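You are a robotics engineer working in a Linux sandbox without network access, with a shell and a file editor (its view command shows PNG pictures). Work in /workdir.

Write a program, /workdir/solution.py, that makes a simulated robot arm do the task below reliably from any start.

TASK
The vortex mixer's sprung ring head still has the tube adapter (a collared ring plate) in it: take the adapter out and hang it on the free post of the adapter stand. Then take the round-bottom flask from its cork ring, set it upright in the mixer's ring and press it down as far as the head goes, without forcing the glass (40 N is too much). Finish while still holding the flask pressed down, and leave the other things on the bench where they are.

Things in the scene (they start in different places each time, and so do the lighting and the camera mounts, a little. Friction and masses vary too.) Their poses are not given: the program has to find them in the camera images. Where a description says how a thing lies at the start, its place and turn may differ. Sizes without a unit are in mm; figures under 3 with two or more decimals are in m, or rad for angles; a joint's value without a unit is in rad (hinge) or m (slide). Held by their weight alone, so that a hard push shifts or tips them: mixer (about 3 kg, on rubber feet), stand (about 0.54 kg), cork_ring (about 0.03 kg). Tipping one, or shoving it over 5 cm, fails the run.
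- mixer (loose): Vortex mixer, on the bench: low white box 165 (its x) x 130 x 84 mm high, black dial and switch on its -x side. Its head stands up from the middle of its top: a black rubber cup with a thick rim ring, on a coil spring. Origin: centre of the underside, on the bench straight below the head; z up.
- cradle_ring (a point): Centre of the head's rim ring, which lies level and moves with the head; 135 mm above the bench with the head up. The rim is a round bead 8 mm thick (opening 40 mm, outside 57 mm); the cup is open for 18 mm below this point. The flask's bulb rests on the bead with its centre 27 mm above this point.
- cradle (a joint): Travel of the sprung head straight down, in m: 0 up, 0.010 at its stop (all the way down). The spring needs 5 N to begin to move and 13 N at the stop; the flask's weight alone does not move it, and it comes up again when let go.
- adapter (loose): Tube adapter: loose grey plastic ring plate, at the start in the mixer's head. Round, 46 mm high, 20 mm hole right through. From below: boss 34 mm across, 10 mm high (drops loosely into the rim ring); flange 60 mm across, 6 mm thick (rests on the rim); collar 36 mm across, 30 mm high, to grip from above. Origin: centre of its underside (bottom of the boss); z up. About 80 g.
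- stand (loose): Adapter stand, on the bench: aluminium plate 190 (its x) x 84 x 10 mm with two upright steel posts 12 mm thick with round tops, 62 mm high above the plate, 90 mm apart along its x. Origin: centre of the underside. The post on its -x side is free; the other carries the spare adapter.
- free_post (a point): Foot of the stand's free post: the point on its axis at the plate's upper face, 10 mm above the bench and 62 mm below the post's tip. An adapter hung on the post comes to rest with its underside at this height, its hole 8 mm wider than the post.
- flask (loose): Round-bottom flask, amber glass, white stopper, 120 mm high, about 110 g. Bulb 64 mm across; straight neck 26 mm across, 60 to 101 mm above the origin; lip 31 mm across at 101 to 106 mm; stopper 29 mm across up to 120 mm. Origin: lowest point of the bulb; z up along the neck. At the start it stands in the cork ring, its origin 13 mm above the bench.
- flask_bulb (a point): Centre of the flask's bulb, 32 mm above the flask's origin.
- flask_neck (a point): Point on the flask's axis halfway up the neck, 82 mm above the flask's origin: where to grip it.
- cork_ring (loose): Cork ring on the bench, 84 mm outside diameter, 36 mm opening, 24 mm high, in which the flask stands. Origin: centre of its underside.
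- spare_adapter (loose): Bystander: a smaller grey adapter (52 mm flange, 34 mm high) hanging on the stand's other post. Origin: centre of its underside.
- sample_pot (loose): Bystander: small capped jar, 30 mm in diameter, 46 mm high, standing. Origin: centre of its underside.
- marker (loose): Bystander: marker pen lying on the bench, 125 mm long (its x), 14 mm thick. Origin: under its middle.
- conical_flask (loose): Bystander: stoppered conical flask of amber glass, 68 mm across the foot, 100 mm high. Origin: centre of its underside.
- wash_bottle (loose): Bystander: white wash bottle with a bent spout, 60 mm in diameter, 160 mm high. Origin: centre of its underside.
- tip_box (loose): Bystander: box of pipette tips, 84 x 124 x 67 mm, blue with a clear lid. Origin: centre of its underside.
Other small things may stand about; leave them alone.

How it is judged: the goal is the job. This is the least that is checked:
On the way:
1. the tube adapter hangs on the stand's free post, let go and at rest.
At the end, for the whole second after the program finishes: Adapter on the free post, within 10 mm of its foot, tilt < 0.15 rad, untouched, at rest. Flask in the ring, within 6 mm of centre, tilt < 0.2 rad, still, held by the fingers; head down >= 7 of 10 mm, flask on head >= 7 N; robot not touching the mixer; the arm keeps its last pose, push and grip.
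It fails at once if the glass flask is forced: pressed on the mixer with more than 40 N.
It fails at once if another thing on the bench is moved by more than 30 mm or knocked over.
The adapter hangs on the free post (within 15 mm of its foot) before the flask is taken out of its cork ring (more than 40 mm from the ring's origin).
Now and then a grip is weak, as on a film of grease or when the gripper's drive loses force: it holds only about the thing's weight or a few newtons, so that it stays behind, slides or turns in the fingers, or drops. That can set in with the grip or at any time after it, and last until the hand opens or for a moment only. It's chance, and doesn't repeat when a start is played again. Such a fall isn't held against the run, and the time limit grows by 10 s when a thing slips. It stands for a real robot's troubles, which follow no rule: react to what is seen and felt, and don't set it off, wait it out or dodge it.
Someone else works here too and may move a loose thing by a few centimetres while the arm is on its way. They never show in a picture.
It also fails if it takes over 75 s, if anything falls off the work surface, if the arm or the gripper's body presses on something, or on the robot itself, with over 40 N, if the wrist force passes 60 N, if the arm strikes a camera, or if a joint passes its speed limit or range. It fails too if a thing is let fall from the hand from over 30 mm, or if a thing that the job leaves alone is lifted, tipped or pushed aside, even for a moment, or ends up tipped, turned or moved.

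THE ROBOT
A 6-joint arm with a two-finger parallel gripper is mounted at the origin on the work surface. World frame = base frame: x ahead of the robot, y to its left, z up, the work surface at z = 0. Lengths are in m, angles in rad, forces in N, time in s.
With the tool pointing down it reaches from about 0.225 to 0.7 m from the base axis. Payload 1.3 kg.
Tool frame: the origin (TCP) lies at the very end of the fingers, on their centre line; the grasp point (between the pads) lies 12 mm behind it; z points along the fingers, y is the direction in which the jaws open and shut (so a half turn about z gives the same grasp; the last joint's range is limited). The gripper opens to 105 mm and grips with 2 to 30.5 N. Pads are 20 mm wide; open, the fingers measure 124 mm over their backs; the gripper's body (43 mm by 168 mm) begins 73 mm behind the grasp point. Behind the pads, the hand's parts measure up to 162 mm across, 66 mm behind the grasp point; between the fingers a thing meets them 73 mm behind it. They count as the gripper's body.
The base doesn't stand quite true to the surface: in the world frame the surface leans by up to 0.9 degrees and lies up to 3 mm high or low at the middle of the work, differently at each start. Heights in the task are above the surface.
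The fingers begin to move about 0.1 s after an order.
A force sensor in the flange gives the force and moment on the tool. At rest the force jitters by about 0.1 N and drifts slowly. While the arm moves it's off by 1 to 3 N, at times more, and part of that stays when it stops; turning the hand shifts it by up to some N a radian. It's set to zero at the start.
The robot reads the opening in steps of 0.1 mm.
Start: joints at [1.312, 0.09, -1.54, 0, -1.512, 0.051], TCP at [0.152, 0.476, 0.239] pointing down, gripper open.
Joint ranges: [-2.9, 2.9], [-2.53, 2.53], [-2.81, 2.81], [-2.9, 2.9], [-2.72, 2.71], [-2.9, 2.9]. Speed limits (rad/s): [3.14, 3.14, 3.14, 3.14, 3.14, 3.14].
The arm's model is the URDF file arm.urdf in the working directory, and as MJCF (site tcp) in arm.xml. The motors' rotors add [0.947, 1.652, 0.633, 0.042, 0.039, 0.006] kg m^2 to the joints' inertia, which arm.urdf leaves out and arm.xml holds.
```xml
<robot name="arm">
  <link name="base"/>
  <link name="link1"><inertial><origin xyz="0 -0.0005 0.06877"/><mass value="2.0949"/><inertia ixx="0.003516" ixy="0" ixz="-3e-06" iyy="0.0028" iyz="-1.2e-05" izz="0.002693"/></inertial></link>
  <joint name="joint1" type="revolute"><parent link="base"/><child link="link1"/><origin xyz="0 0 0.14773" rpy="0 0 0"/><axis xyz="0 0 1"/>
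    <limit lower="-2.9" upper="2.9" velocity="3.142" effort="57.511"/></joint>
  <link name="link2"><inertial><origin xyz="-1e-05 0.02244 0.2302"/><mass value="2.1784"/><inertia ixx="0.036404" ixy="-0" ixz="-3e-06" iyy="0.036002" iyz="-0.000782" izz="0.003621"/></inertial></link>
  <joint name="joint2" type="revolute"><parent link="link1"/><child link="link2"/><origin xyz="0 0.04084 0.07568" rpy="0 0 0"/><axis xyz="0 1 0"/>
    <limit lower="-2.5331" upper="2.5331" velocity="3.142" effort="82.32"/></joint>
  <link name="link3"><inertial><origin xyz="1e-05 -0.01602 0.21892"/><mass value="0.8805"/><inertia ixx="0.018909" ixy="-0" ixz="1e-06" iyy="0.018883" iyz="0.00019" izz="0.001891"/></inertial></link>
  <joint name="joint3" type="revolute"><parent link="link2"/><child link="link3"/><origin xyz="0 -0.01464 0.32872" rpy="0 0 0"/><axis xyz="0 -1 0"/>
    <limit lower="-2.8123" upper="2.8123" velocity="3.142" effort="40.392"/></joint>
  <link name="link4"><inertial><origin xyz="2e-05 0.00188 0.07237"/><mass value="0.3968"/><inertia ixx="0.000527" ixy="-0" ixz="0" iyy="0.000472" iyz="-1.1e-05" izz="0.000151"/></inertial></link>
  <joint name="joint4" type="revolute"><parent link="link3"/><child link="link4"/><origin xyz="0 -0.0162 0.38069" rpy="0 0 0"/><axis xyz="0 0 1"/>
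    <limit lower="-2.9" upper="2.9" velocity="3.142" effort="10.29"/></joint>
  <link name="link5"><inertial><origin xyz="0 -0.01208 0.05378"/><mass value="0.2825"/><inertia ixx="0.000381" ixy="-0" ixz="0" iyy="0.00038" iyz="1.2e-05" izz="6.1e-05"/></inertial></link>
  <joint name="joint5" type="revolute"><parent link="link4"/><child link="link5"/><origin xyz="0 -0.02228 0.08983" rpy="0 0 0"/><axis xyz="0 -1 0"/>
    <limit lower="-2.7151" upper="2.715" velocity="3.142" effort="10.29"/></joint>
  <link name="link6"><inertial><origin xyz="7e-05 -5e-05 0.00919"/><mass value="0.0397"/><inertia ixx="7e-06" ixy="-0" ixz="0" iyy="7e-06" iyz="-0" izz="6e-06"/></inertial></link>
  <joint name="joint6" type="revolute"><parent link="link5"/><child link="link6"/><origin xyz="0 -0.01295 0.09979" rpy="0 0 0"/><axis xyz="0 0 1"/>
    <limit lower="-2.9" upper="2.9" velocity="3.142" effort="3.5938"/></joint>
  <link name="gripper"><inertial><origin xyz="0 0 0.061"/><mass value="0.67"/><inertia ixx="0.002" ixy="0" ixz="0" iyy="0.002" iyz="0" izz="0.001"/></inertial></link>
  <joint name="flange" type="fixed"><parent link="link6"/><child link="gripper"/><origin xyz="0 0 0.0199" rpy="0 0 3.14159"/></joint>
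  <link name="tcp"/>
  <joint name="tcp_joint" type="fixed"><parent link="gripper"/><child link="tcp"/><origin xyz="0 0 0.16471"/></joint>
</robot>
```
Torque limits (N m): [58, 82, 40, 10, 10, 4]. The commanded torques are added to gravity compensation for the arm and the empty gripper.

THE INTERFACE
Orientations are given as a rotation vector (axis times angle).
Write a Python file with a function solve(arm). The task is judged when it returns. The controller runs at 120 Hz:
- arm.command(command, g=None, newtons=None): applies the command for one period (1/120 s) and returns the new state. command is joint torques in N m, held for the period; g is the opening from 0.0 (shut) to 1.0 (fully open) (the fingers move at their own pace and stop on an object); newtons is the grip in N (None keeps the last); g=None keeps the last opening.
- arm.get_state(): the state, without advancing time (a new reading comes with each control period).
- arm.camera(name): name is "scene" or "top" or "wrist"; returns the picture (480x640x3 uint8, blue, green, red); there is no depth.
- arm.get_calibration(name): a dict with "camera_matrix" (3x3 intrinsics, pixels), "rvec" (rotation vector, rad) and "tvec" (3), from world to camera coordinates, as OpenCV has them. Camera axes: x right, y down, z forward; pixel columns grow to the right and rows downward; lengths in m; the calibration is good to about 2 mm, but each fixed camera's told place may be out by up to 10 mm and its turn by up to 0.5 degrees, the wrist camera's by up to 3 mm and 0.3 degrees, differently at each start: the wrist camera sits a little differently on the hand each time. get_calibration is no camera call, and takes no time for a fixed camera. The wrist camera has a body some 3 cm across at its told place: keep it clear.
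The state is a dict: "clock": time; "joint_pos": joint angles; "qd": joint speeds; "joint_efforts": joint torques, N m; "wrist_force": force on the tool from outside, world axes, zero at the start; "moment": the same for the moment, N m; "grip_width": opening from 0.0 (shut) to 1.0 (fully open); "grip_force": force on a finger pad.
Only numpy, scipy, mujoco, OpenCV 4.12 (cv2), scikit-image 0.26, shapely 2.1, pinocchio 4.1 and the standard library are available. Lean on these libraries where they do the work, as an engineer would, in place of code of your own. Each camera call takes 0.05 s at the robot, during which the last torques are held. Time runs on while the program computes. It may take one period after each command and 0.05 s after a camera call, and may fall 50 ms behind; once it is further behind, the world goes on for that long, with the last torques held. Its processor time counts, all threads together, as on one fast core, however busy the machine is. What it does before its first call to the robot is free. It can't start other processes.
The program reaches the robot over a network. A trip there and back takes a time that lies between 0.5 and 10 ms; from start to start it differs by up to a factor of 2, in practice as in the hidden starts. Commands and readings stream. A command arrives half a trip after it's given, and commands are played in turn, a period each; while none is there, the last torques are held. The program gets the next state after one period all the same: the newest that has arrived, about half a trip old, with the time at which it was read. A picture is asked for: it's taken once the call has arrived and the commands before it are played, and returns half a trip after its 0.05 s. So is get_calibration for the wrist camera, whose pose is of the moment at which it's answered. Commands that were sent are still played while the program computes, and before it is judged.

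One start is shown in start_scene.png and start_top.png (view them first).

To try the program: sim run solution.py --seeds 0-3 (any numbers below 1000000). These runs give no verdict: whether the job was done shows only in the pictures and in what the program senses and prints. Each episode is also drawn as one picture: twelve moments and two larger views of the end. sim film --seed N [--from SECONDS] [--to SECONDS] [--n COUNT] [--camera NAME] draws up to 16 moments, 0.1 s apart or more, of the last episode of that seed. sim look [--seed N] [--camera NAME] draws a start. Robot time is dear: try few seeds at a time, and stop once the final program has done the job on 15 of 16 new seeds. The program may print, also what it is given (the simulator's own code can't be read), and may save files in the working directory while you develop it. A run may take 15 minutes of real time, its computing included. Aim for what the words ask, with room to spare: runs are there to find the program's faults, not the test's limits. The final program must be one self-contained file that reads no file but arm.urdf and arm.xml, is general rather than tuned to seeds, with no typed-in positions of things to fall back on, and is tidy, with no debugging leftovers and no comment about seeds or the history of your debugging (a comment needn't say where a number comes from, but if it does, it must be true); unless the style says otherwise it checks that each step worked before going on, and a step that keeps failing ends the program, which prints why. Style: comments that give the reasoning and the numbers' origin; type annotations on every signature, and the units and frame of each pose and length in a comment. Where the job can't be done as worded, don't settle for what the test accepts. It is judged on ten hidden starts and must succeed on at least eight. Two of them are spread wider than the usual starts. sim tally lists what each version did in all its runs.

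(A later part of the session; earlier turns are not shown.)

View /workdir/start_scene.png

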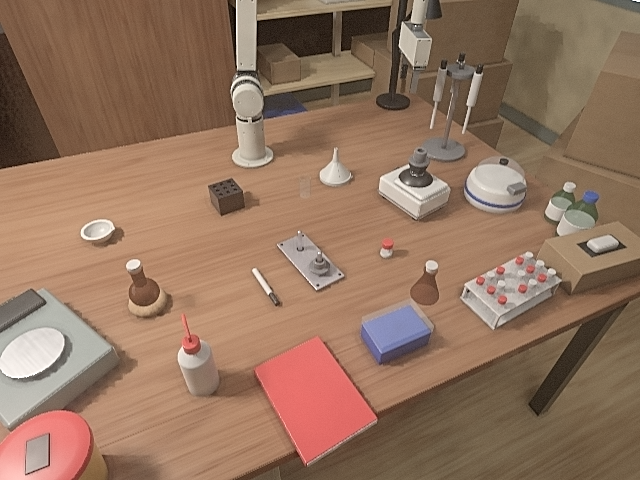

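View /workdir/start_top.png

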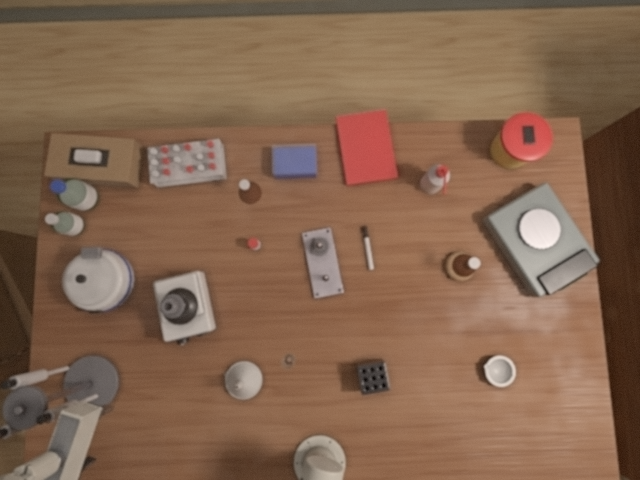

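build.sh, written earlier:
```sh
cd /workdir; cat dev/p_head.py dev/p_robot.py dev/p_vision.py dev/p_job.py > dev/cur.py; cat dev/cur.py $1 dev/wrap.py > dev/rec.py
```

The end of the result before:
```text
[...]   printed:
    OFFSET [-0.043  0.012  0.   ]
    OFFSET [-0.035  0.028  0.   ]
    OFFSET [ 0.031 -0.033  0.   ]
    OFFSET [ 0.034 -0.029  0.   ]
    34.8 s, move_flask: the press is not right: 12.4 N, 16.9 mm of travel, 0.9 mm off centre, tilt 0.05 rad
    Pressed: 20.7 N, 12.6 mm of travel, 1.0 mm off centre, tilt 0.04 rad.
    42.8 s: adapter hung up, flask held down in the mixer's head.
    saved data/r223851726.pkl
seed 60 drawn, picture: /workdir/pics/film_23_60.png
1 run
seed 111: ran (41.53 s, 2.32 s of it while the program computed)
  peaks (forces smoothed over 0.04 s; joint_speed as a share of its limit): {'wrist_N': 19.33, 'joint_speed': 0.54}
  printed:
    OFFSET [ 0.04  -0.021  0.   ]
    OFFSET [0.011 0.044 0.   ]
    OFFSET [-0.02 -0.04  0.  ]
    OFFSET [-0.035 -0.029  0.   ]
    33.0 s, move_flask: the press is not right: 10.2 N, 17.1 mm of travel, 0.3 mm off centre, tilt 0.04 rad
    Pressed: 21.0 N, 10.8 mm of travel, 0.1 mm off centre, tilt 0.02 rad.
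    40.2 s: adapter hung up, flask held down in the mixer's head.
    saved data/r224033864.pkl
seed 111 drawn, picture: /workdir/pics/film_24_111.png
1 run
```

```bash
cd /workdir && cat dev/press.py; python dev/show.py data/r223851726.pkl 1 0 | tail -42;  python dev/show.py data/r224033864.pkl 1 0 | tail -32
```

```bash
cd /workdir && cat > dev/pl.py <<'E'
import sys,pickle; sys.path.insert(0,'dev')
from show import *
R=pickle.load(open(sys.argv[1],'rb')); L=np.array(R['log']); t0,t1=map(float,sys.argv[2:4]); st=int(sys.argv[4]) if len(sys.argv)>4 else 12
class A: 
    def get_state(s): return dict(joint_pos=L[0,1:7],wrist_force=np.zeros(3))
r=Robot(A())
for x in L[(L[:,0]>t0)&(L[:,0]<t1)][::st]:
    print('%.2f'%x[0],r.kinematics(x[1:7]).p*1e3,x[19:22],(x[22:25]*100).round(),'%.1f %.1f'%(x[25]*105,x[26]))
E
python dev/pl.py data/r223851726.pkl 30.5 34.5; echo; python dev/pl.py data/r224033864.pkl 28.7 32.5
```

```text
import sys,pickle; sys.path.insert(0,'dev')
from show import *
m=mujoco.MjModel.from_xml_path('arm.xml'); d=mujoco.MjData(m)
def z(q): d.qpos[:]=q; mujoco.mj_kinematics(m,d); return d.site_xpos[0,2]*1e3
for fn in sys.argv[1:]:
    R=pickle.load(open(fn,'rb')); L=np.array(R['log']); T=L[-120::5]; print(fn)
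    print(' t',(T[:,0]-L[-1,0])*100); print(' F',T[:,21]); print(' z',np.array([z(q)-z(L[-1,1:7]) for q in T[:,1:7]])*100)
    held=(L[:,-1]>1); e=np.flatnonzero(np.diff(held.astype(int))); e=np.r_[e,len(L)]
    for a,b in zip(e[::2],e[1::2]): s=L[a+30:b-30]; print(' grip %.1f-%.1f'%(L[a,0],L[b-1,0]),s[:,-1].min().round(1),s[:,-2].min()*105,s[:,-2].max()*105) if len(s) else None
    print(' moves',[(f['v'][-1],f['shape'],int(np.linalg.norm(f['pose'][0]-f['guess'][0])*1e3),round(f['support'],2)) for f in R['fits'] if f['support']<.76 or np.linalg.norm(f['pose'][0]-f['guess'][0])>.01])
1 t=4.3 MIXER sup 0.76 [630.6 330.5  -5.9] d [-5.4  9.5 -5.9] axis [0. 0.] tool [ 48.7  -6.5 260.9] 
1 t=4.3 MIXER sup 0.99 [629.9 331.8  -1.6] d [-0.1  0.8 -1.6] axis [0. 0.] tool [ 49.9  -7.2 256.6] 
2 t=5.7 MIXER sup 0.97 [630.8 329.2  -2.5] d [ 0.9 -2.6 -0.9] axis [0. 0.] tool [ 39.6   2.9 255.9] 
3 t=7.0 MIXER sup 1.00 [629.1 327.3  -2.7] d [-1.7 -1.9 -0.2] axis [0. 0.] tool [ 39.4   2.7 255.2] 
3 t=7.0 MIXER sup 0.97 [628.2 329.8  -2.4] d [-1.   2.5  0.3] axis [0. 0.] tool [ 37.4   1.1 254.9] [  72.9   -9.6 -143.8]
4 t=8.3 MIXER sup 0.21 [583.8 342.8  -0.4] d [-0.9  1.4  2. ] axis [0. 0.] tool [ 40.   -2.  272.9] 
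4 t=8.3 MIXER sup 0.99 [628.  329.7  -1.5] d [-0.7  0.3  0.9] axis [0. 0.] tool [ 71.8  31.4 274.1] 
4 t=8.3 ADAPTER sup 0.93 [628.6 330.2 128.8] d [0.6 0.5 1.3] axis [-13.8 -14.5] tool [ 72.5  31.2 143.7] 
5 t=9.3 ADAPTER sup 0.85 [628.8 330.1 127.2] d [ 0.2 -0.1 -1.7] axis [-20.1 -14.5] tool [ 0.3  0.3 67.7] 
6 t=10.3 ADAPTER sup 0.85 [628.5 329.8 127.6] d [-0.3 -0.3  0.5] axis [-10.3  -4.4] tool [-0.2  0.2 20.9] 
7 t=11.2 ADAPTER sup 0.88 [628.5 329.8 146.3] d [-0.1 -0.3  0.1] axis [-3.8 -1.3] tool [-0.5  0.2 20.8] 
8 t=15.4 ADAPTER sup 0.87 [ 348.2 -362.4  180.1] d [-0.3 -0.8 -0.1] axis [ 5.8 18.8] tool [-1.1  0.4 21. ] 
8 t=15.4 STAND sup 0.07 [ 391.9 -381.9    1.1] d [ 1.3 -1.8  1.1] axis [0. 0.] tool [ 14.3  45.5 200. ] 
8 t=15.4 STAND sup 1.00 [ 415.5 -407.5   -4. ] d [ 0.9  0.9 -4. ] axis [0. 0.] tool [ 12.9  80.2 205.1] 
9 t=16.5 ADAPTER sup 0.83 [ 383.  -375.8   82.8] d [-0.5 -0.7 -0.2] axis [10.4 12.2] tool [-1.3  0.3 21.1] 
9 t=16.5 STAND sup 0.98 [ 415.3 -408.1   -4.8] d [-0.2 -0.7 -0.8] axis [0. 0.] tool [ -2.7  46.6 108.4] 
10 t=18.3 ADAPTER sup 0.87 [ 383.6 -376.8    5.5] d [-0.3 -0.6 -0.4] axis [ 4.4 10.7] tool [-1.4  0.5 21.4] 
10 t=18.3 STAND sup 1.00 [ 415.3 -408.    -4.8] d [0.  0.2 0. ] axis [0. 0.] tool [-1.1 45.  31.4] 
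11 t=19.8 STAND sup 1.00 [ 415.6 -407.8   -4.7] d [0.3 0.2 0.1] axis [0. 0.] tool [ -2.8  45.5 121.1] 
11 t=19.8 ADAPTER sup 0.87 [ 383.8 -376.4    3.6] d [-0.4 -0.8 -1.7] axis [-9.7 -4.8] tool [ -2.8   0.8 113. ] 
12 t=22.7 FLASK sup 0.97 [431.4 -38.5   7.4] d [-1.6  1.1 -5.6] axis [-3.7 -4.1] tool [ -8.  -26.1 225.6] 
13 t=23.6 FLASK sup 0.98 [431.4 -39.    7.8] d [ 0.  -0.4  0.4] axis [-5.8 -2. ] tool [  0.4   0.2 139.8] 
14 t=24.8 FLASK sup 0.85 [431.8 -38.9   9.2] d [0.4 0.1 1.3] axis [-9.1 -3.3] tool [ 0.6 -0.2 68.8] 
15 t=25.7 FLASK sup 0.92 [431.7 -38.8  27.8] d [-0.1  0.2 -0.2] axis [-10.9  -7.4] tool [ 0.5 -0.2 69.1] 
16 t=29.3 FLASK sup 0.90 [635.6 286.5 179.9] d [ 0.   0.1 -0.1] axis [ 1.7 -1.2] tool [ 0.7 -0.2 69.1] 
16 t=29.3 MIXER sup 0.21 [659.  298.   -0.4] d [-3.1 -2.3  1.1] axis [0. 0.] tool [ 27.8   0.4 249.1] 
16 t=29.3 MIXER sup 1.00 [628.  329.9  -2.8] d [ 0.4 -0.9 -1.3] axis [0. 0.] tool [ 15.2 -42.2 251.6] 
17 t=30.0 FLASK sup 0.87 [628.7 331.  146.8] d [ 1.   1.3 -0.2] axis [ -6.2 -12.2] tool [ 2.1 -0.8 69.2] 
17 t=30.0 MIXER sup 1.00 [628.  329.7  -1.6] d [-0.1 -0.2  1.2] axis [0. 0.] tool [  1.8  -0.3 217.7] 
18 t=33.2 FLASK sup 0.78 [626.  329.  117.4] d [-1.4 -0.4  5.1] axis [39.1 26.3] tool [-0.4 -0.6 63.9] 
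18 t=33.2 MIXER sup 1.00 [628.1 329.8  -1.7] d [ 0.1  0.  -0.1] axis [0. 0.] tool [  3.2  -0.8 183.1] 
19 t=35.9 MIXER sup 0.88 [627.9 329.7  -3.1] d [-0.2 -0.1 -1.4] axis [0. 0.] tool [ 39.4  -0.1 351.7] 
19 t=35.9 MIXER sup 0.88 [627.9 329.7  -3.1] d [-0.2 -0.1 -1.4] axis [0. 0.] tool [ 39.4  -0.1 351.7] 
19 t=35.9 FLASK sup 0.82 [628.7 330.6 128.7] d [0.8 0.9 1.8] axis [-32.1 -22.7] tool [ 40.6  -0.5 219.9] 
20 t=36.8 FLASK sup 0.94 [628.8 330.5 127.1] d [ 0.1 -0.1 -1.5] axis [-41.6 -27. ] tool [  0.    0.2 141.8] 
21 t=38.1 FLASK sup 0.81 [629.  330.4 128.7] d [ 0.2 -0.1  1.5] axis [-40.5 -23.4] tool [ 1.   0.1 68.5] 
22 t=39.0 FLASK sup 0.82 [628.5 330.3 147.1] d [-0.4 -0.3 -0.8] axis [-40.4 -27. ] tool [ 0.4  0.1 69.2] 
23 t=42.6 FLASK sup 0.77 [626.  328.4 115.3] d [-1.9 -1.2  4. ] axis [35.5 26.6] tool [-1.5  0.2 64.8] 
23 t=42.6 MIXER sup 1.00 [628.1 329.8  -1.5] d [0.1 0.1 1.6] axis [0. 0.] tool [  2.   -0.1 181.5] 
8 t=14.4 STAND sup 1.00 [488.3 326.2  -2.1] d [ 1.  -0.3 -2.1] axis [0. 0.] tool [ 16.8  13.7 205.5] 
9 t=15.4 ADAPTER sup 0.81 [450.  303.2  84.2] d [ 0.9 -0.4 -0.5] axis [-17.2   2.4] tool [-2.3  0.7 22.8] 
9 t=15.4 STAND sup 0.99 [488.9 326.1  -2.6] d [ 0.6 -0.2 -0.5] axis [0. 0.] tool [ -3.5  45.8 109.6] 
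10 t=17.3 ADAPTER sup 0.81 [450.6 303.3   8.7] d [ 0.6 -0.3  0.2] axis [-7.3 15. ] tool [-2.3  0.6 22.2] 
10 t=17.3 STAND sup 1.00 [489.4 326.5  -1. ] d [0.5 0.4 1.6] axis [0. 0.] tool [-1.7 45.9 31.8] 
11 t=18.8 STAND sup 1.00 [488.9 326.1  -2.6] d [-0.5 -0.3 -1.5] axis [0. 0.] tool [ -3.9  45.6 123.2] 
11 t=18.8 ADAPTER sup 0.82 [450.4 303.9   6.9] d [ 0.5  0.1 -0.5] axis [ -9.1 -15.2] tool [ -3.6   1.  113.9] 
12 t=21.7 FLASK sup 0.89 [563.8 -79.7  12.1] d [-0.3 -1.3 -0.9] axis [ 0.3 -0.2] tool [ 47.4 -53.7 220.9] 
13 t=22.7 FLASK sup 1.00 [563.2 -80.5  12. ] d [-0.6 -0.9 -0.1] axis [-4.6  2.9] tool [ -0.1   0.8 140. ] 
14 t=23.9 FLASK sup 0.86 [563.2 -80.7  13.3] d [-0.  -0.1  1.3] axis [-2.8  4.8] tool [ 0.4  0.5 68.9] 
15 t=24.9 FLASK sup 0.90 [563.3 -80.3  32.7] d [ 0.  -0.2  0.6] axis [-2.3 -7.4] tool [ 0.5  0.2 68.3] 
16 t=26.9 FLASK sup 0.92 [ 519.5 -343.5  180.3] d [ 0.2 -0.6  0.2] axis [-5.5  0.4] tool [ 0.9  0.5 68.5] 
16 t=26.9 MIXER sup 0.17 [ 544.8 -360.7    2.6] d [-0.4 -2.9  1.3] axis [0. 0.] tool [ 32.    2.6 246.1] 
16 t=26.9 MIXER sup 1.00 [ 580.1 -329.     1.8] d [-1.1  0.4  0.4] axis [0. 0.] tool [ 47.  -42.5 246.8] 
17 t=27.7 FLASK sup 0.92 [ 585.  -337.1  150.4] d [ 4.3 -7.8 -1.2] axis [-42.5  74.1] tool [ 8.2  4.8 69.9] 
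17 t=27.7 MIXER sup 1.00 [ 579.9 -329.2    1.3] d [-0.2 -0.2 -0.4] axis [0. 0.] tool [  0.3   0.1 219. ] 
18 t=28.3 FLASK sup 0.93 [ 577.7 -328.   149.9] d [-2.8  1.3 -1.2] axis [20.  -8.9] tool [ 5.3  5.2 71.3] 
18 t=28.3 MIXER sup 1.00 [ 579.9 -329.1    1.4] d [0.  0.1 0.1] axis [0. 0.] tool [ 18.9  11.1 219. ] 
19 t=31.2 FLASK sup 0.68 [ 578.  -327.2  120.3] d [-0.5  4.5  4.8] axis [ 20.1 -38.5] tool [ 2.4  1.3 66.8] 
19 t=31.2 FLASK sup 0.93 [ 580.5 -328.   125.5] d [ 0.5 -2.2  3.7] axis [-26.8 -26.5] tool [ 4.7  0.6 61.5] 
19 t=31.2 FLASK sup 0.70 [ 579.  -327.1  122.2] d [ 0.2 -3.1  6.4] axis [  1.  -39.6] tool [ 3.1  0.7 64.9] 
19 t=31.2 FLASK sup 0.95 [ 580.5 -328.   126.1] d [-0.6 -1.8 -1.6] axis [-23.3 -27.9] tool [ 4.6  0.6 60.9] 
19 t=31.2 FLASK sup 0.93 [ 580.5 -328.   126.1] d [ 2.   1.1 -1.4] axis [-22.7 -26.9] tool [ 4.6  0.6 60.9] 
19 t=31.2 FLASK sup 0.57 [ 578.3 -326.6  115.2] d [-0.7 -3.   5.4] axis [ -9.1 -32. ] tool [ 2.6  0.9 71.9] 
19 t=31.2 MIXER sup 1.00 [ 579.9 -329.2    1.8] d [-0.  -0.1  0.4] axis [0. 0.] tool [ 11.2   6.3 184.9] 
20 t=34.0 MIXER sup 0.99 [ 580.4 -329.1    1.4] d [ 0.5  0.  -0.4] axis [0. 0.] tool [ 40.4  -0.3 350.1] 
20 t=34.0 FLASK sup 0.92 [ 581.  -327.4  132.2] d [0.6 1.8 0.8] axis [-10.5 -35.5] tool [ 40.   -2.1 219.3] 
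21 t=34.8 FLASK sup 0.90 [ 580.6 -327.6  131.4] d [-0.4 -0.2 -0.8] axis [-17.2 -29.9] tool [  0.    0.5 140.8] 
22 t=36.1 FLASK sup 0.87 [ 580.5 -327.8  132.7] d [-0.1 -0.2  1.3] axis [-18.2 -28.1] tool [ 0.6  0.2 68.7] 
23 t=37.0 FLASK sup 0.90 [ 580.6 -327.8  152.2] d [-0.1  0.   0.2] axis [-22.  -35.6] tool [ 0.5  0.  68.5] 
24 t=40.0 FLASK sup 0.85 [ 580.6 -329.5  122.8] d [ 2.6 -1.7  0.5] axis [-19.2   9.1] tool [ 3.7  0.2 68.1] 
24 t=40.0 MIXER sup 1.00 [ 579.9 -329.3    1.6] d [-0.5 -0.1  0.2] axis [0. 0.] tool [  5.    0.2 189.3]
```

```text
30.51 [627.4 329.4 202.1] [-2.2 -0.2 -2. ] [-0. -4.  3.] 28.8 29.6
30.61 [627.4 329.5 201.3] [-1.8 -0.7 -2.2] [ 0. -3.  3.] 28.8 29.6
30.71 [627.5 329.5 200.2] [-1.4 -0.3 -1.8] [-0. -4.  3.] 28.8 29.6
30.81 [627.6 329.5 199.1] [-1.7 -0.  -1.9] [-0. -4.  3.] 28.8 29.6
30.91 [627.5 329.4 198.4] [-2.3 -0.3 -0.4] [-2. -1.  4.] 28.8 29.6
31.01 [627.2 329.2 197.9] [-2.7 -1.   2.5] [-9.  3.  3.] 28.8 29.6
31.11 [626.3 328.7 196. ] [-2.1 -1.1  2.3] [-13.   3.   2.] 28.8 29.6
31.21 [626.6 328.9 194.2] [-0.8 -1.4  2.7] [-13.  -1.   2.] 28.8 29.6
31.31 [627.  329.1 192.8] [-1.8 -0.7  3. ] [-12.  -1.   2.] 28.8 29.6
31.41 [627.3 329.3 191.5] [-2.  -1.8  2.2] [-8. -1.  3.] 28.7 29.6
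31.51 [627.5 329.4 191. ] [-3.  -1.1  3. ] [-2.  5.  4.] 28.4 29.7
31.61 [627.5 329.4 190. ] [-2.6 -0.9  3.7] [1. 7. 4.] 28.4 29.7
31.71 [627.4 329.4 188.8] [-2.6 -1.   4.7] [ 6. 10.  4.] 28.4 29.7
31.81 [627.3 329.3 187.5] [-2.5 -0.9  6.1] [ 7. 11.  4.] 28.4 29.7
31.91 [627.3 329.3 186.2] [-2.2 -1.2  7. ] [ 9. 12.  3.] 28.4 29.7
32.01 [627.2 329.3 185. ] [-2.3 -1.9  8.1] [ 9. 12.  3.] 28.4 29.7
32.11 [627.2 329.2 184. ] [-2.4 -1.3  7.8] [12. 12.  3.] 28.4 29.6
32.21 [627.2 329.2 183.7] [-2.3 -1.4  8.8] [10. 14.  4.] 28.4 29.6
32.31 [627.1 329.2 183.1] [-2.4 -1.   9.3] [10. 15.  2.] 28.4 29.6
32.41 [627.1 329.2 182.7] [-2.3 -0.8  9.3] [10. 15.  3.] 28.5 29.6
32.51 [627.1 329.2 182.3] [-2.6 -0.9  9.9] [ 9. 15.  3.] 28.5 29.6
32.61 [627.1 329.2 181.9] [-2.2 -1.1 10.1] [10. 15.  3.] 28.5 29.6
32.71 [627.1 329.2 181.6] [-2.5 -1.2 10.5] [10. 16.  3.] 28.5 29.6
32.81 [627.1 329.2 181.4] [-2.2 -1.1 10.3] [ 9. 18.  3.] 28.5 29.6
32.91 [627.1 329.2 181.4] [-2.4 -1.3 10.5] [11. 17.  3.] 28.5 29.6
33.01 [627.1 329.2 181.4] [-2.4 -1.1 10.3] [11. 16.  2.] 28.5 29.6
33.11 [627.1 329.2 181.4] [-2.4 -1.1 10.5] [10. 16.  3.] 28.5 29.6
33.27 [627.1 329.2 181.4] [-2.3 -1.2 10.4] [10. 16.  3.] 28.5 29.6
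33.37 [627.  329.1 181.8] [-1.4 -1.6 10.6] [16. 11.  2.] 28.5 29.6
33.47 [626.9 329.1 182.3] [-1.1 -1.   9.7] [15. 10.  0.] 28.5 29.6
33.57 [626.9 329.1 183.4] [-1.  -0.5  8.8] [14. 11. -0.] 28.5 29.6
33.67 [626.9 329.1 184.7] [-1.  -0.9  7.4] [14. 10.  0.] 28.5 29.6
33.77 [626.9 329.1 186. ] [-2.5 -0.8  6.2] [14.  8.  2.] 28.5 29.6
33.87 [626.9 329.1 187.4] [-2.7 -0.4  4.7] [12.  8.  4.] 28.5 29.6
33.97 [626.9 329.1 188.8] [-1.8 -1.   3.6] [11.  8.  2.] 28.4 29.6
34.07 [626.9 329.1 190.1] [-1.9 -0.9  2.9] [10.  8.  4.] 28.4 29.6
34.17 [626.9 329.1 190.8] [-2.2 -0.6 -1. ] [ 3. -1.  3.] 28.4 29.4
34.27 [626.9 329.1 190.8] [-2.3 -0.9 -1.1] [ 4. -1.  2.] 28.4 29.6
34.37 [627.  329.1 190.8] [-1.9 -1.1 -1. ] [-1. -4.  3.] 32.1 0.0
34.47 [627.  329.1 190.8] [-2.  -0.9 -0.8] [ 0. -4.  4.] 51.3 0.0

28.71 [ 579.8 -326.5  207.8] [-1.3 -2.  -0.7] [-3. -6.  0.] 28.8 30.0
28.81 [ 579.6 -326.4  207.8] [-1.5 -2.2 -1. ] [-1. -3. -0.] 28.8 30.0
28.91 [ 579.5 -326.3  207.1] [-0.9 -1.8 -0.3] [-2. -5.  0.] 28.8 30.0
29.01 [ 579.5 -326.3  205.9] [-1.1 -1.5 -0.6] [-1. -4.  0.] 28.8 30.0
29.11 [ 579.6 -326.4  204.7] [-1.2 -1.9 -0.5] [-2. -3.  0.] 28.8 30.0
29.21 [ 579.6 -326.4  204.2] [-1.1 -1.4  3.1] [ 7. -2. -0.] 28.8 30.0
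29.31 [ 579.5 -326.3  203.4] [-1.1 -1.9  4.4] [10. -4. -0.] 28.8 30.0
29.41 [ 579.6 -326.4  201.1] [-1.7 -2.2  4.6] [ 1. -0.  0.] 28.8 30.0
29.51 [ 579.7 -326.4  199.4] [-1.4 -1.6  4.3] [-4.  1.  0.] 28.8 30.0
29.61 [ 579.7 -326.5  198.1] [-1.6 -1.1  3.7] [-6.  3.  0.] 28.8 30.0
29.71 [ 579.8 -326.5  197.1] [-1.4 -1.3  3.7] [-7.  3. -0.] 28.8 30.0
29.81 [ 579.8 -326.5  196.2] [-1.2 -1.3  3.6] [-11.   5.   0.] 28.8 30.0
29.91 [ 579.8 -326.6  195.2] [-1.6 -2.5  3.7] [-21.   8.   1.] 28.8 30.6
30.01 [ 579.8 -326.7  194.5] [-1.4 -2.5  4.8] [-28.  15.   1.] 28.8 31.1
30.11 [ 579.8 -326.7  193.4] [-1.5 -2.7  6. ] [-28.  16.   2.] 28.8 31.2
30.21 [ 579.8 -326.7  192.1] [-2.2 -2.9  7.2] [-31.  18.   1.] 28.8 31.5
30.31 [ 579.8 -326.8  190.8] [-2.8 -3.2  7.8] [-34.  19.   1.] 28.8 31.8
30.41 [ 579.8 -326.8  189.5] [-2.6 -3.5  9.1] [-36.  21.   2.] 28.8 32.2
30.51 [ 579.8 -326.8  188.3] [-2.9 -3.7  9.6] [-40.  23.   2.] 28.8 32.4
30.61 [ 579.7 -326.8  187.8] [-2.2 -4.2 10.7] [-47.  15.   2.] 28.8 32.5
30.71 [ 579.6 -326.8  187.2] [-2.4 -4.3 11.1] [-51.  15.   2.] 28.8 32.7
30.81 [ 579.4 -327.1  187.1] [-2.8 -4.4 10.7] [-53.  32.   2.] 28.5 34.0
30.91 [ 578.8 -328.1  187.1] [-1.8 -3.2  9.4] [-22.  18.   1.] 28.5 32.2
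31.01 [ 578.5 -328.6  187.1] [-1.5 -2.6  9.3] [-20.  15.   2.] 28.3 32.7
31.11 [ 578.5 -328.6  187.1] [-1.3 -2.7  9.3] [-20.  16.   1.] 28.3 32.7
31.68 [ 578.5 -328.6  187.1] [-1.4 -2.7  9.5] [-20.  16.   1.] 28.3 32.7
31.77 [ 578.5 -328.6  187.5] [-1.5 -2.7  8.9] [-20.  17.   2.] 28.3 32.7
31.88 [ 578.5 -328.6  188.1] [-1.5 -1.8  8.7] [-20.  16.   1.] 28.3 32.6
31.98 [ 578.5 -328.6  189.3] [-2.5 -2.1  7.1] [-19.  13.   1.] 28.3 32.5
32.08 [ 578.6 -328.6  190.7] [-2.5 -2.2  6.2] [-18.  12.   1.] 28.3 32.3
32.17 [ 578.5 -328.6  192. ] [-2.1 -2.8  4.8] [-16.  10.   0.] 28.3 32.2
32.27 [ 578.6 -328.6  193.4] [-1.9 -2.   3.6] [-15.   9.   1.] 28.3 31.9
32.38 [ 578.5 -328.6  193.8] [-1.9 -2.1  0.1] [-9.  1.  0.] 28.4 30.7
32.48 [ 578.5 -328.6  193.8] [-2.  -2.3  0. ] [-9.  1.  0.] 28.4 30.7
```

```bash
cd /workdir && sh dev/build.sh dev/inj.py; echo '[{"item":"flask","kind":"drop","dist":0.12}]' > dev/inj.json; sim run dev/rec.py --seeds 12-13; echo '[{"item":"adapter","kind":"drop","dist":0.15}]' > dev/inj.json; sim run dev/rec.py --seeds 14-15
```

```text
seed 12: ran (44.35 s, 3.07 s of it while the program computed)
  peaks (forces smoothed over 0.04 s; joint_speed as a share of its limit): {'wrist_N': 19.27, 'joint_speed': 0.54}
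  printed:
    INJECT {'item': 'flask', 'kind': 'drop', 'dist': 0.12} t=24.7 [0.495 0.235 0.249]
    25.8 s, move_flask: the flask has slipped out of the fingers
    Pressed: 20.9 N, 10.9 mm of travel, 0.4 mm off centre, tilt 0.03 rad.
    43.0 s: adapter hung up, flask held down in the mixer's head.
    saved data/r224236597.pkl
seed 13: stopped at 71.08 s: the program stopped with an error, or used up its computing time (71.08 s, 9.82 s of it while the program computed)
  peaks (forces smoothed over 0.04 s; joint_speed as a share of its limit): {'wrist_N': 2.68, 'joint_speed': 0.54}
  printed:
    Traceback (most recent call last):
      File "/workdir/dev/rec.py", line 1513, in solve
        n='data/r%d.pkl'%(_tm.time()*1000%1e9); _pk.dump(_REC,open(n,'wb')); print('saved',n)
                                                ~~~~~~~~^^^^^^^^^^^^^^^^^^^
    OSError: [Errno 27] File too large
    INJECT {'item': 'flask', 'kind': 'drop', 'dist': 0.12} t=25.7 [0.48  0.081 0.249]
    26.8 s, move_flask: the flask has slipped out of the fingers
    38.1 s, move_flask: the flask is nowhere to be seen
    48.0 s, move_flask: the flask is nowhere to be seen
    60.4 s, move_flask: the flask is nowhere to be seen
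    70.6 s, move_flask: the flask is nowhere to be seen
    Giving up: move_flask failed 5 times.
seed 12 drawn, picture: /workdir/pics/film_26_12.png
seed 13 drawn, picture: /workdir/pics/film_26_13.png
2 run
seed 14: ran (58.85 s, 3.4 s of it while the program computed)
  peaks (forces smoothed over 0.04 s; joint_speed as a share of its limit): {'wrist_N': 19.09, 'joint_speed': 0.54}
  printed:
    INJECT {'item': 'adapter', 'kind': 'drop', 'dist': 0.15} t=11.2 [0.463 0.05  0.201]
    11.9 s, move_adapter: the adapter has slipped out of the fingers
    Pressed: 20.7 N, 10.6 mm of travel, 0.7 mm off centre, tilt 0.00 rad.
    57.5 s: adapter hung up, flask held down in the mixer's head.
    saved data/r224533765.pkl
seed 15: ran (41.62 s, 2.06 s of it while the program computed)
  peaks (forces smoothed over 0.04 s; joint_speed as a share of its limit): {'wrist_N': 19.29, 'joint_speed': 0.54}
  printed:
    INJECT {'item': 'adapter', 'kind': 'drop', 'dist': 0.15} t=11.2 [0.534 0.123 0.202]
    12.3 s, move_adapter: the adapter has slipped out of the fingers
    Pressed: 20.4 N, 10.6 mm of travel, 0.4 mm off centre, tilt 0.00 rad.
    40.3 s: adapter hung up, flask held down in the mixer's head.
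    saved data/r224469987.pkl
seed 14 drawn, picture: /workdir/pics/film_28_14.png
seed 15 drawn, picture: /workdir/pics/film_28_15.png
2 run
```

```bash
cd /workdir && sim film --seed 13 --from 25.5 --to 40 --n 12 --camera top
```

View /workdir/pics/film_26_13.png

```text
picture: /workdir/pics/part_0_13.png
```

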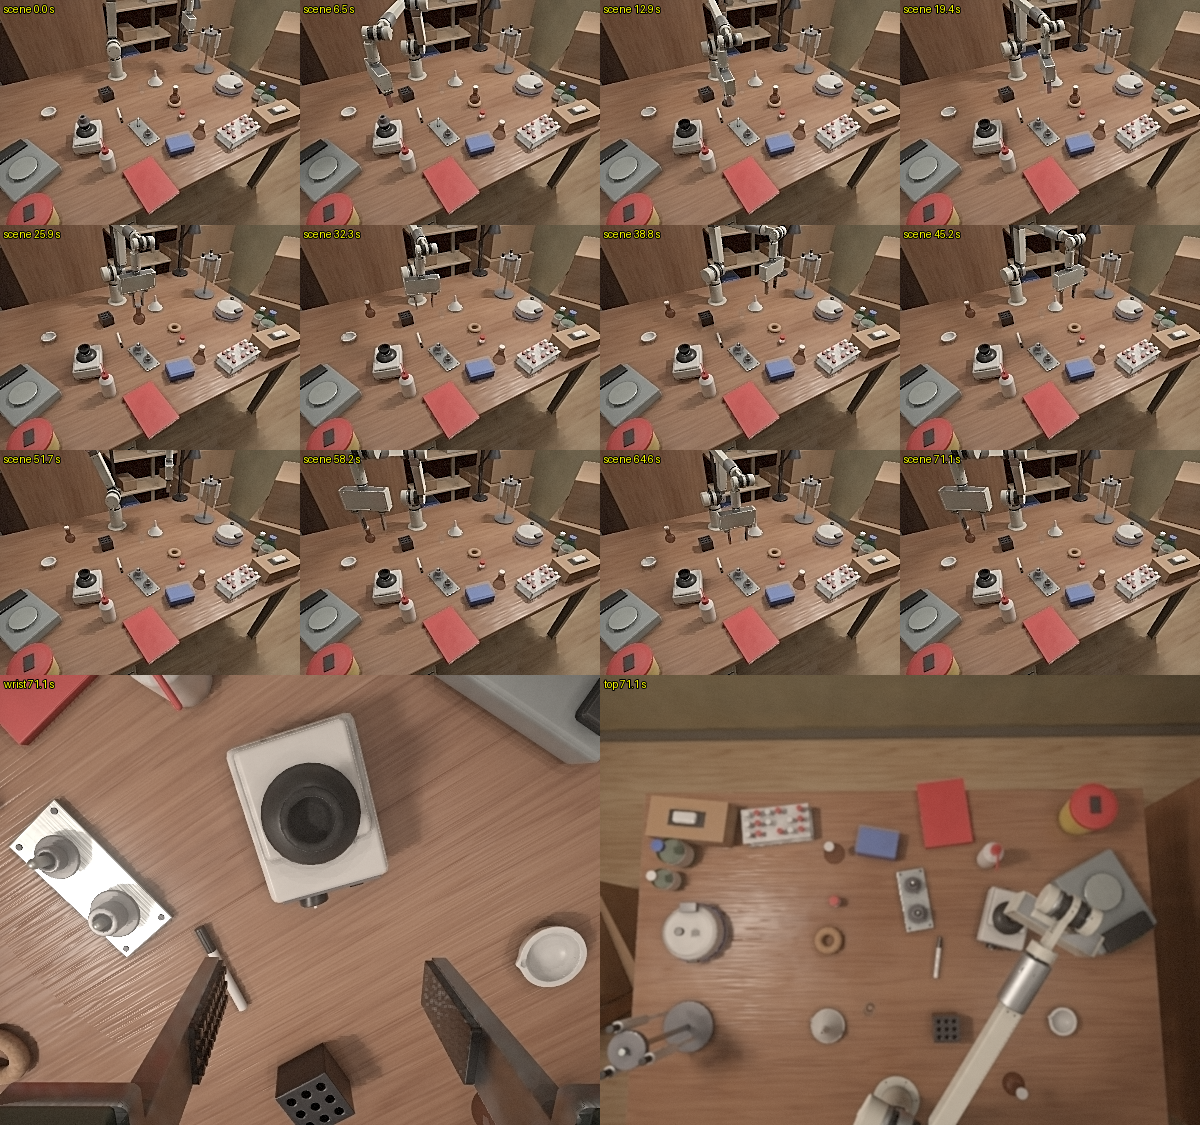

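```bash
cd /workdir && python -c "
import cv2,numpy as np
ims=[cv2.imread('pics/'+f) for f in ('film_26_12.png','film_28_14.png','film_28_15.png')]
st=[cv2.resize(cv2.imread(f'data/look/top_{k}.png'),(600,450)) for k in (12,14,15)]
cv2.imwrite('/tmp/m.png',np.vstack([np.hstack([s,i[-450:]]) for s,i in zip(st,ims)]))"
```

View /tmp/m.png

View /workdir/pics/film_28_14.png

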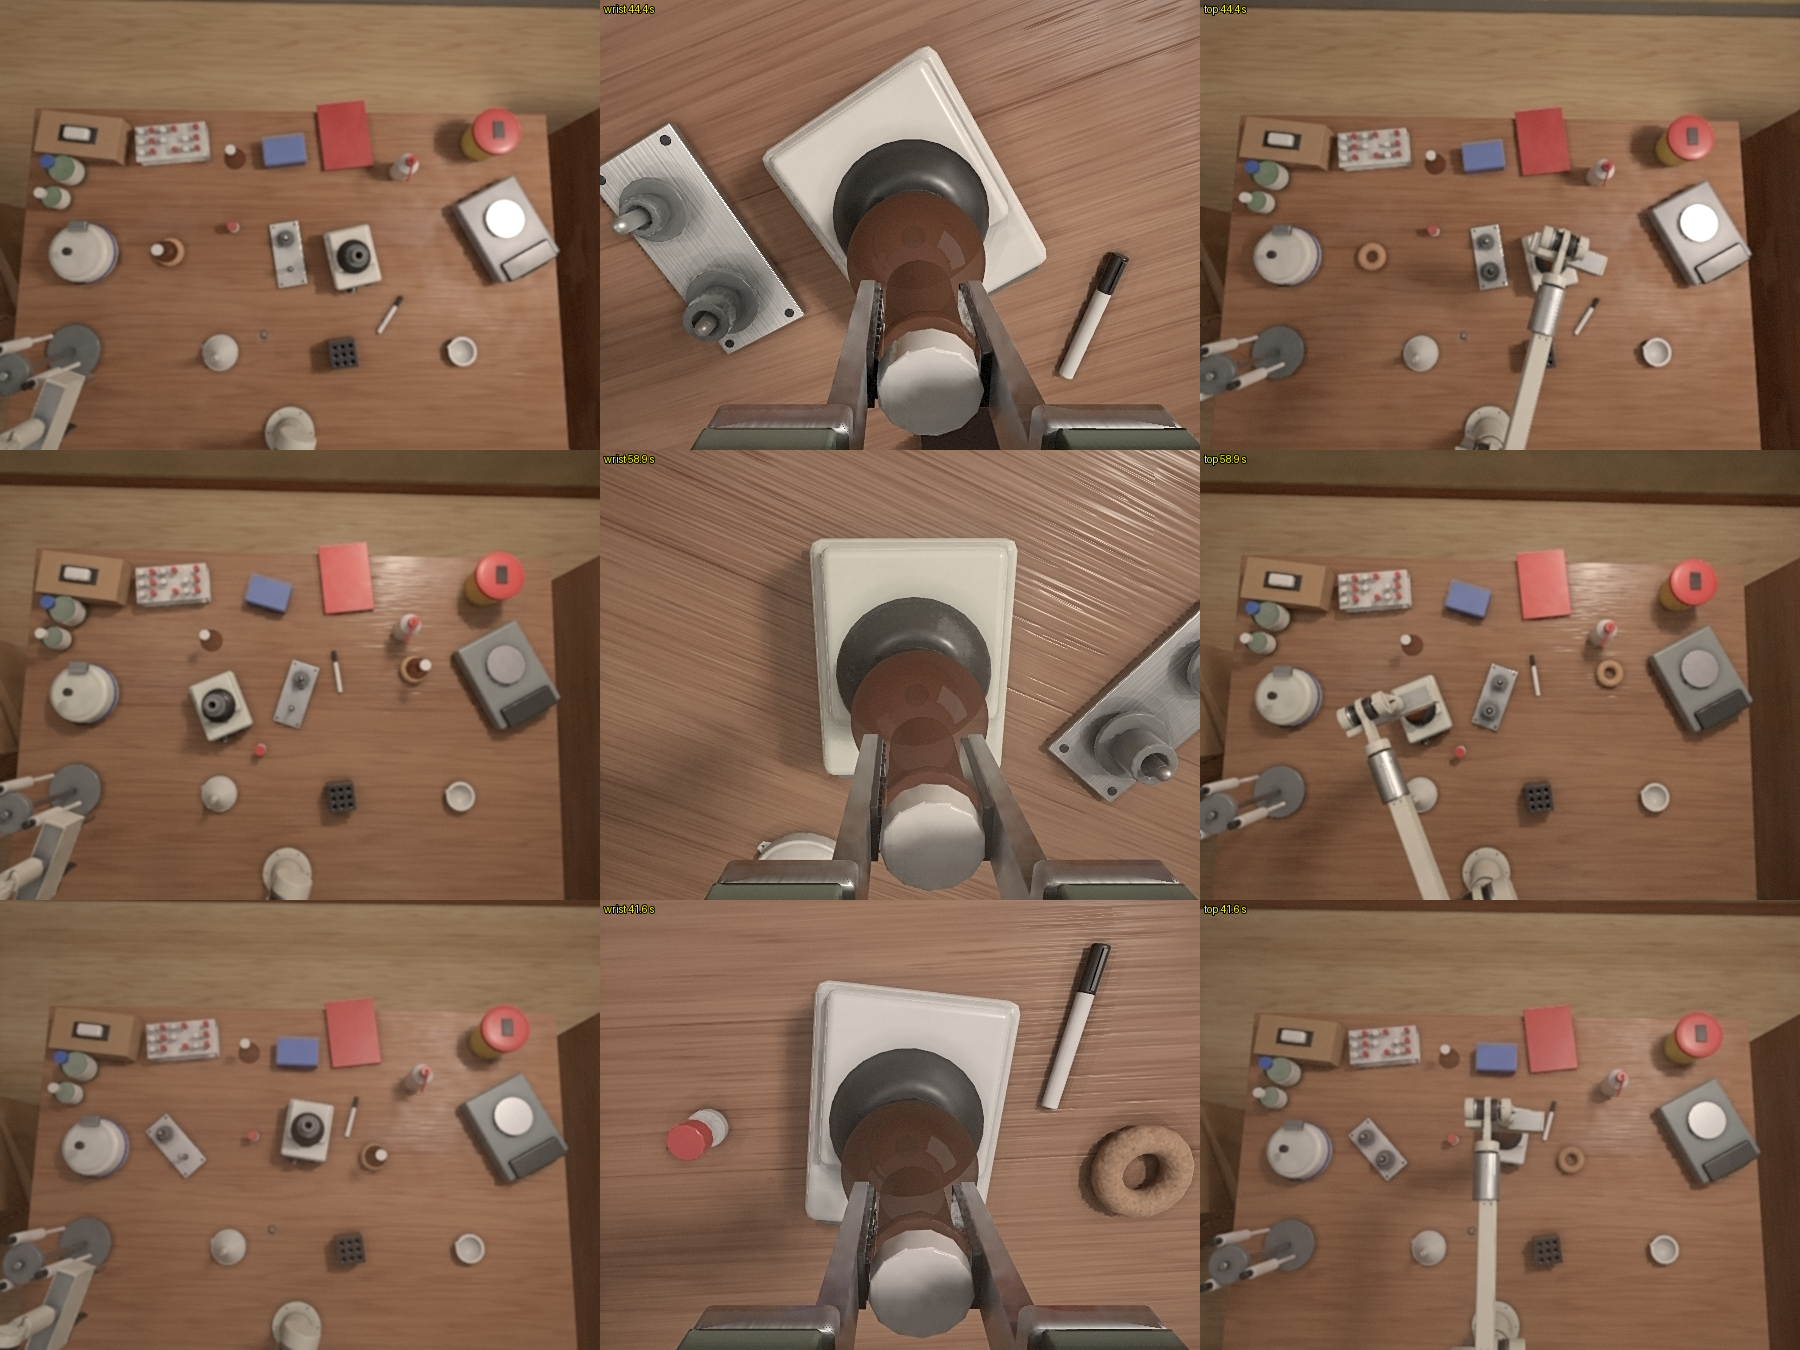

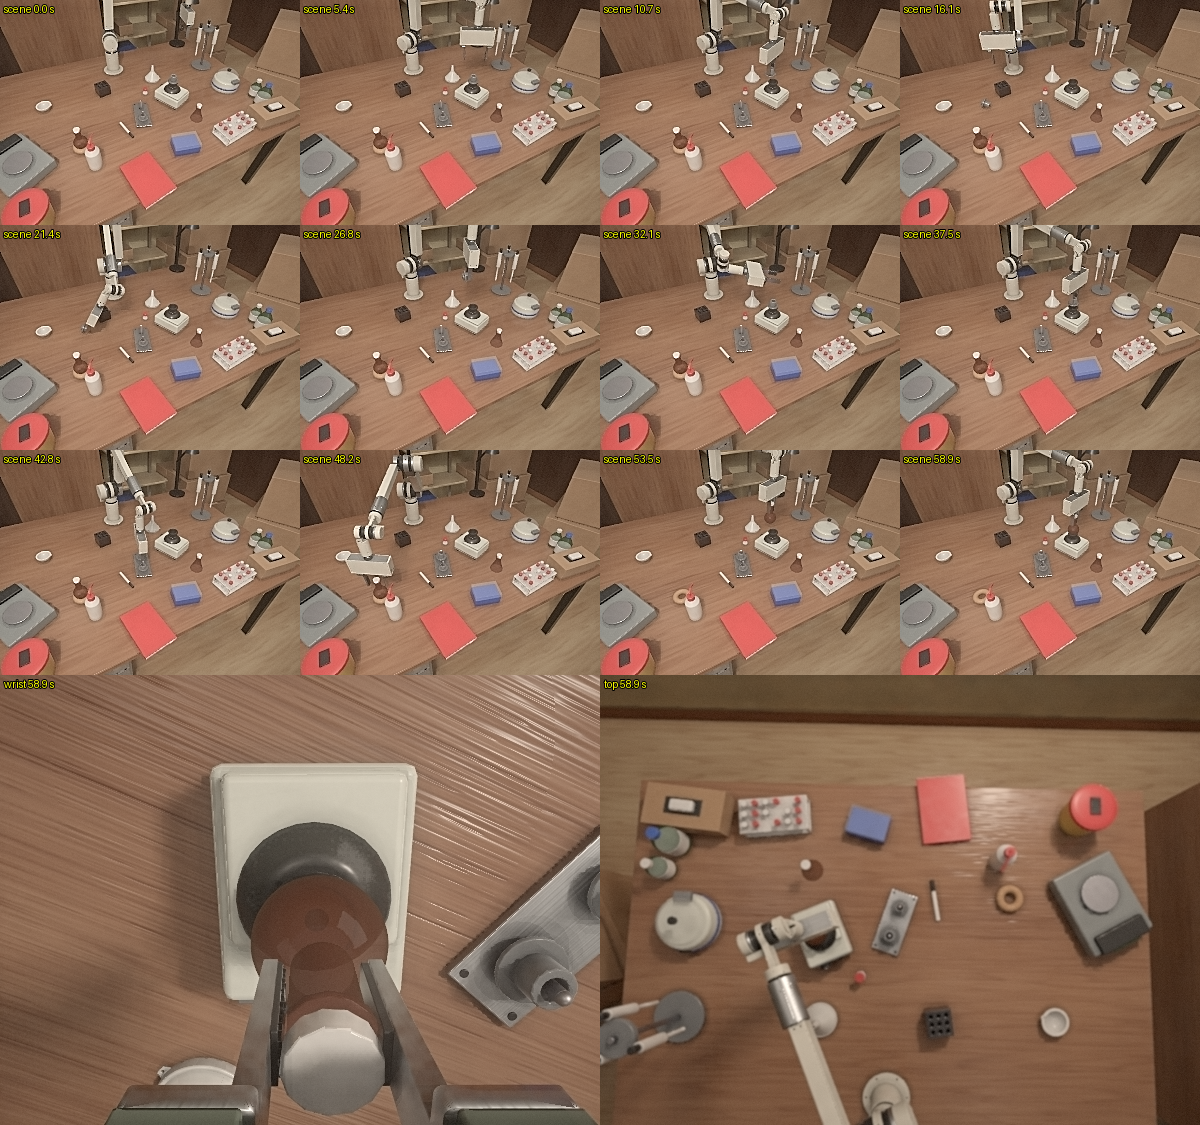

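```bash
cd /workdir && PYTHONPATH=dev python - <<'E'
from ed import *
sub(J,'''            if tips[2] < 0.12:               # low enough for the open fingers to meet a neighbour
                ys = (0.04, 0.055) if tips[2] > 0.075 else (0.04, 0.055, 0.08)   # and the body too
                yaws = self.by_clearance(tips, yaws, (-0.015, 0.015), ys, tips[2])
''','''            if tips[2] < 0.12:               # low enough for fingers or body to meet a neighbour
                yaws = self.by_clearance(tips, yaws, (-0.015, 0.015), (0.04, 0.055, 0.08), tips[2])
''')
sub(J,"np.array([0.0, -0.75]), np.array([0.9, 0.75]), 0.003)","np.array([-0.09, -0.75]), np.array([0.9, 0.75]), 0.003)")
sub(J,"zone = np.abs(np.arctan2(plan.y, plan.x)) < bearing","zone = np.arctan2(plan.y, plan.x) < bearing")
between(J,"    def travel(self","    def back_off",'''    def travel(self, goal: Pose) -> None:
        """Take the tool to the world pose `goal`, or to the safe height above it."""
        robot = self.robot
        self.rise()
        self.check_held()
        goal = within_reach(goal.shifted(max(self.safe_height() - goal.p[2], 0.0) * UP))
        # Slower with a load, so that a thing that slips out is not flung far.
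        speed = 0.45 if self.held else 0.6
        if np.hypot(*np.linspace(robot.goal.p, goal.p).T[:2]).min() < INNER_REACH - 0.02:
            # The straight way cuts too close to the base, so the first joint swings round.
            swing = np.r_[bearing(goal.p) - bearing(robot.goal.p), np.zeros(5)]
            robot.follow(np.linspace(robot.q_goal, robot.q_goal + swing, 17), speed)
        robot.move(goal, speed)
        self.check_held()

''')
sub(Rb,"BUMP_FORCE = 12.0","INNER_REACH = 0.23           # m from the base's axis; the task gives 0.225 as the least\nBUMP_FORCE = 12.0")
between(Rb,"def within_reach",None,'''def within_reach(tool: Pose) -> Pose:
    """The world pose `tool`, shifted in or out if the elbow would be near straight or folded."""
    wrist = tool.along(-HAND_LENGTH) - SHOULDER
    radius, outer = np.hypot(*wrist[:2]), np.sqrt(max(STRETCH ** 2 - wrist[2] ** 2, 0.0))
    return tool.shifted((np.clip(radius, INNER_REACH, outer) - radius) * heading(bearing(wrist)))


''')
E
sed -i 's/^    n=.data/    _REC["fits"]=_REC["fits"][:150]; _REC["views"]=_REC["views"][:45]\n&/; s/clear=views\[-1\].clear.copy()/clear=views[-1].clear/' dev/wrap.py
sh dev/build.sh dev/inj.py; echo '[{"item":"flask","kind":"drop","dist":0.2}]' > dev/inj.json; sim run dev/rec.py --seeds 13,16
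```

```text
seed 13: ran (46.13 s, 2.68 s of it while the program computed)
  peaks (forces smoothed over 0.04 s; joint_speed as a share of its limit): {'wrist_N': 18.73, 'joint_speed': 0.54}
  printed:
    INJECT {'item': 'flask', 'kind': 'drop', 'dist': 0.2} t=26.7 [0.485 0.002 0.249]
    27.9 s, move_flask: the flask has slipped out of the fingers
    Pressed: 19.9 N, 10.6 mm of travel, 1.5 mm off centre, tilt 0.00 rad.
    44.8 s: adapter hung up, flask held down in the mixer's head.
    saved data/r224771965.pkl
seed 16: ran (43.18 s, 2.31 s of it while the program computed)
  peaks (forces smoothed over 0.04 s; joint_speed as a share of its limit): {'wrist_N': 19.92, 'joint_speed': 0.54}
  printed:
    INJECT {'item': 'flask', 'kind': 'drop', 'dist': 0.2} t=25.6 [0.509 0.031 0.249]
    26.6 s, move_flask: the flask has slipped out of the fingers
    Pressed: 20.3 N, 10.6 mm of travel, 0.4 mm off centre, tilt 0.00 rad.
    41.8 s: adapter hung up, flask held down in the mixer's head.
    saved data/r224764546.pkl
seed 13 drawn, picture: /workdir/pics/film_30_13.png
seed 16 drawn, picture: /workdir/pics/film_30_16.png
2 run
```

```bash
cd /workdir && PYTHONPATH=dev python - <<'E'
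from ed import *
between(J,"class Job:","    # ----- seeing -----",'''class Job:
    """What is known of the bench, and the steps of the task. All poses are in the world
    frame, except `in_hand` and `mount`, which are in the tool frame."""

    first: Plan              # the top camera's first picture,
    overview: Plan           # and its latest
    mixer: Pose
    stand: Pose
    cork: Pose               # of the flask as it stands in its cork ring

    def __init__(self, arm: Any) -> None:
        self.arm, self.robot = arm, Robot(arm)
        self.matrix, camera = self.calibration("wrist")
        self.mount = self.robot.tool.inverse() @ camera
        # The start is close to the tall things at the bench's end. Turned 0.2 rad away from
        # them and drawn in, the arm is clear of those and leaves the top camera a free view.
        aside = bearing(self.robot.goal.p) - 0.2
        self.parked = hand_down(at_height(0.36 * heading(aside), 0.28), aside)
        self.held: Item | None = None
        self.in_hand = upright(np.zeros(3))
        # Where each thing is expected to be, by the names in `place`; None if it is lost.
        self.expected: dict[Item, str | None] = {TUBE_ADAPTER: "ring", ROUND_FLASK: "cork"}

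    def run(self) -> None:
        """Do the steps in order, each until it passes its checks or has failed too often."""
        for step in (self.survey, self.calibrate, self.move_adapter, self.move_flask):
            for attempt in range(ATTEMPTS):
                try:
                    if attempt:
                        self.back_off()
                    step()
                    break
                except Setback as setback:
                    reason = str(setback)
                    print(f"{self.robot.clock:.1f} s, {step.__name__}: {reason}")
            else:
                print(f"Giving up: {step.__name__} failed {ATTEMPTS} times, last because {reason}.")
                self.robot.rest()
                return
        print(f"{self.robot.clock:.1f} s: adapter hung up, flask held down in the mixer's head.")

''')
sub(J,"    def calibrate(self) -> None:",'''    def survey(self) -> None:
        """Find things roughly with the top camera; the wrist camera checks each before use."""
        self.robot.move(self.parked)
        plan = self.first = self.overview = self.top_plan()
        self.mixer = plan.find_mixer()
        self.stand = plan.facing_spare(plan.find_plate(np.arange(24) * np.pi / 24, self.mixer))
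        self.cork = plan.find_flask()

    def calibrate(self) -> None:''')
sub(J,'''    def move_adapter(self) -> None:
''','''    def move_adapter(self) -> None:
        """Hang the adapter on the free post, and see that it stays there."""
''')
sub(J,'''    def move_flask(self) -> None:
''','''    def move_flask(self) -> None:
        """Bring the flask upright to the mixer's ring, and press it down."""
''')
sub(J,'''    def measure_mixer(self, view: View) -> None:
''','''    def measure_mixer(self, view: View) -> None:
        """Bring `mixer` up to date; a poor fit means it has been moved, and is searched for."""
''')
sub(J,'''    def measure_stand(self, view: View) -> None:
''','''    def measure_stand(self, view: View) -> None:
        """Bring `stand` up to date, in the same way; it may have been turned as well."""
''')
sub(J,'''def solve(arm: Any) -> None:
''','''def solve(arm: Any) -> None:
    """Do the task; the arm is left holding the flask down."""
''')
sub(Rb,"3.5])         # N m\n","3.5])         # N m, from arm.urdf\n")
sub(Rb,'''    def hold(self, seconds: float) -> None:
''','''    def hold(self, seconds: float) -> None:
        """Keep controlling towards the present goal."""
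''')
E
sh dev/build.sh; cat > dev/lint.py <<'E'
import ast,re,sys
s=open('dev/cur.py').read(); t=ast.parse(s)
for n in ast.walk(t):
    if isinstance(n,ast.FunctionDef):
        if n.returns is None or any(a.annotation is None and a.arg!='self' for a in n.args.args): print('annot',n.name)
        if not ast.get_docstring(n): print('nodoc',n.name,end='; ')
print()
names={n.name for n in ast.walk(t) if isinstance(n,(ast.FunctionDef,ast.ClassDef))}|{n.id for n in ast.walk(t) if isinstance(n,ast.Name) and isinstance(n.ctx,ast.Store)}|{a.asname or a.name for n in ast.walk(t) if isinstance(n,(ast.Import,ast.ImportFrom)) for a in n.names}|{n.attr for n in ast.walk(t) if isinstance(n,ast.Attribute) and isinstance(n.ctx,ast.Store)}
print('unused',[n for n in names if len(re.findall(r'\b'+n+r'\b',s))<2])
for i,l in enumerate(s.split('\n'),1):
    if len(l)>100: print(i,len(l),l)
print(len(s.split('\n')))
E
python dev/lint.py
```

```text
nodoc __matmul__; nodoc inverse; nodoc to_parent; nodoc to_local; nodoc shifted; nodoc axes; nodoc __init__; nodoc clock; nodoc camera; nodoc is_clear; nodoc poses; nodoc __init__; nodoc light; 
unused ['disableflags', 'RIM_HEIGHT', '__matmul__', 'annotations']
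648 102             inside, border = (part / part.sum() for part in (beyond < 0, abs(beyond - 0.008) < 0.008))
649 104             scores.append(cv2.filter2D(pale, -1, inside - border) * cv2.filter2D(grey, -1, inside) ** 2)
682 105         plus, minus = (np.median(np.abs(light(x, [0.012, 0.016, 0.02]) - bare)) for x in (0.045, -0.045))
714 107     edge, the points that face the camera (m, thing frame), their pixels and their outward unit normals."""
832 105             turned = [unit.take(index) * (normals @ [[1], [-1j]]).astype(np.complex64) for unit in units]
1101 109         for place in sorted(item.places, key=lambda name: level_distance(self.place(item, name).p, lost_at)):
1119 105         while len(poses) < 3 or np.ptp([p.along(item.height) for p in poses[-3:]], axis=0).max() > 0.005:
1152 105         return self.measure_loose(view, item, self.place(item, place), 0.04 if place == "cork" else 0.02)
1214 101             costs.append(map_coordinates(clutter, spots.T / plan.cell, order=1).mean() + 0.01 * rank)
1227 104                   *((self.stand.to_parent(POST_FOOT * [s, 1, 1]), 0.006, POST_HEIGHT) for s in (1, -1))]
1229 103             bodies += [(self.cork.p, BULB_RADIUS, 2 * BULB_RADIUS), (self.cork.p, 0.016, FLASK_HEIGHT)]
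1302 103         self.expected[self.held] = self.place_near(self.held, (self.robot.tool @ self.in_hand).p, 0.02)
1341 102         yaw = self.by_clearance(self.mixer.p, yaws, (-0.08, -0.14, -0.22), (0.0, 0.05, 0.09), 0.14)[0]
1489
```

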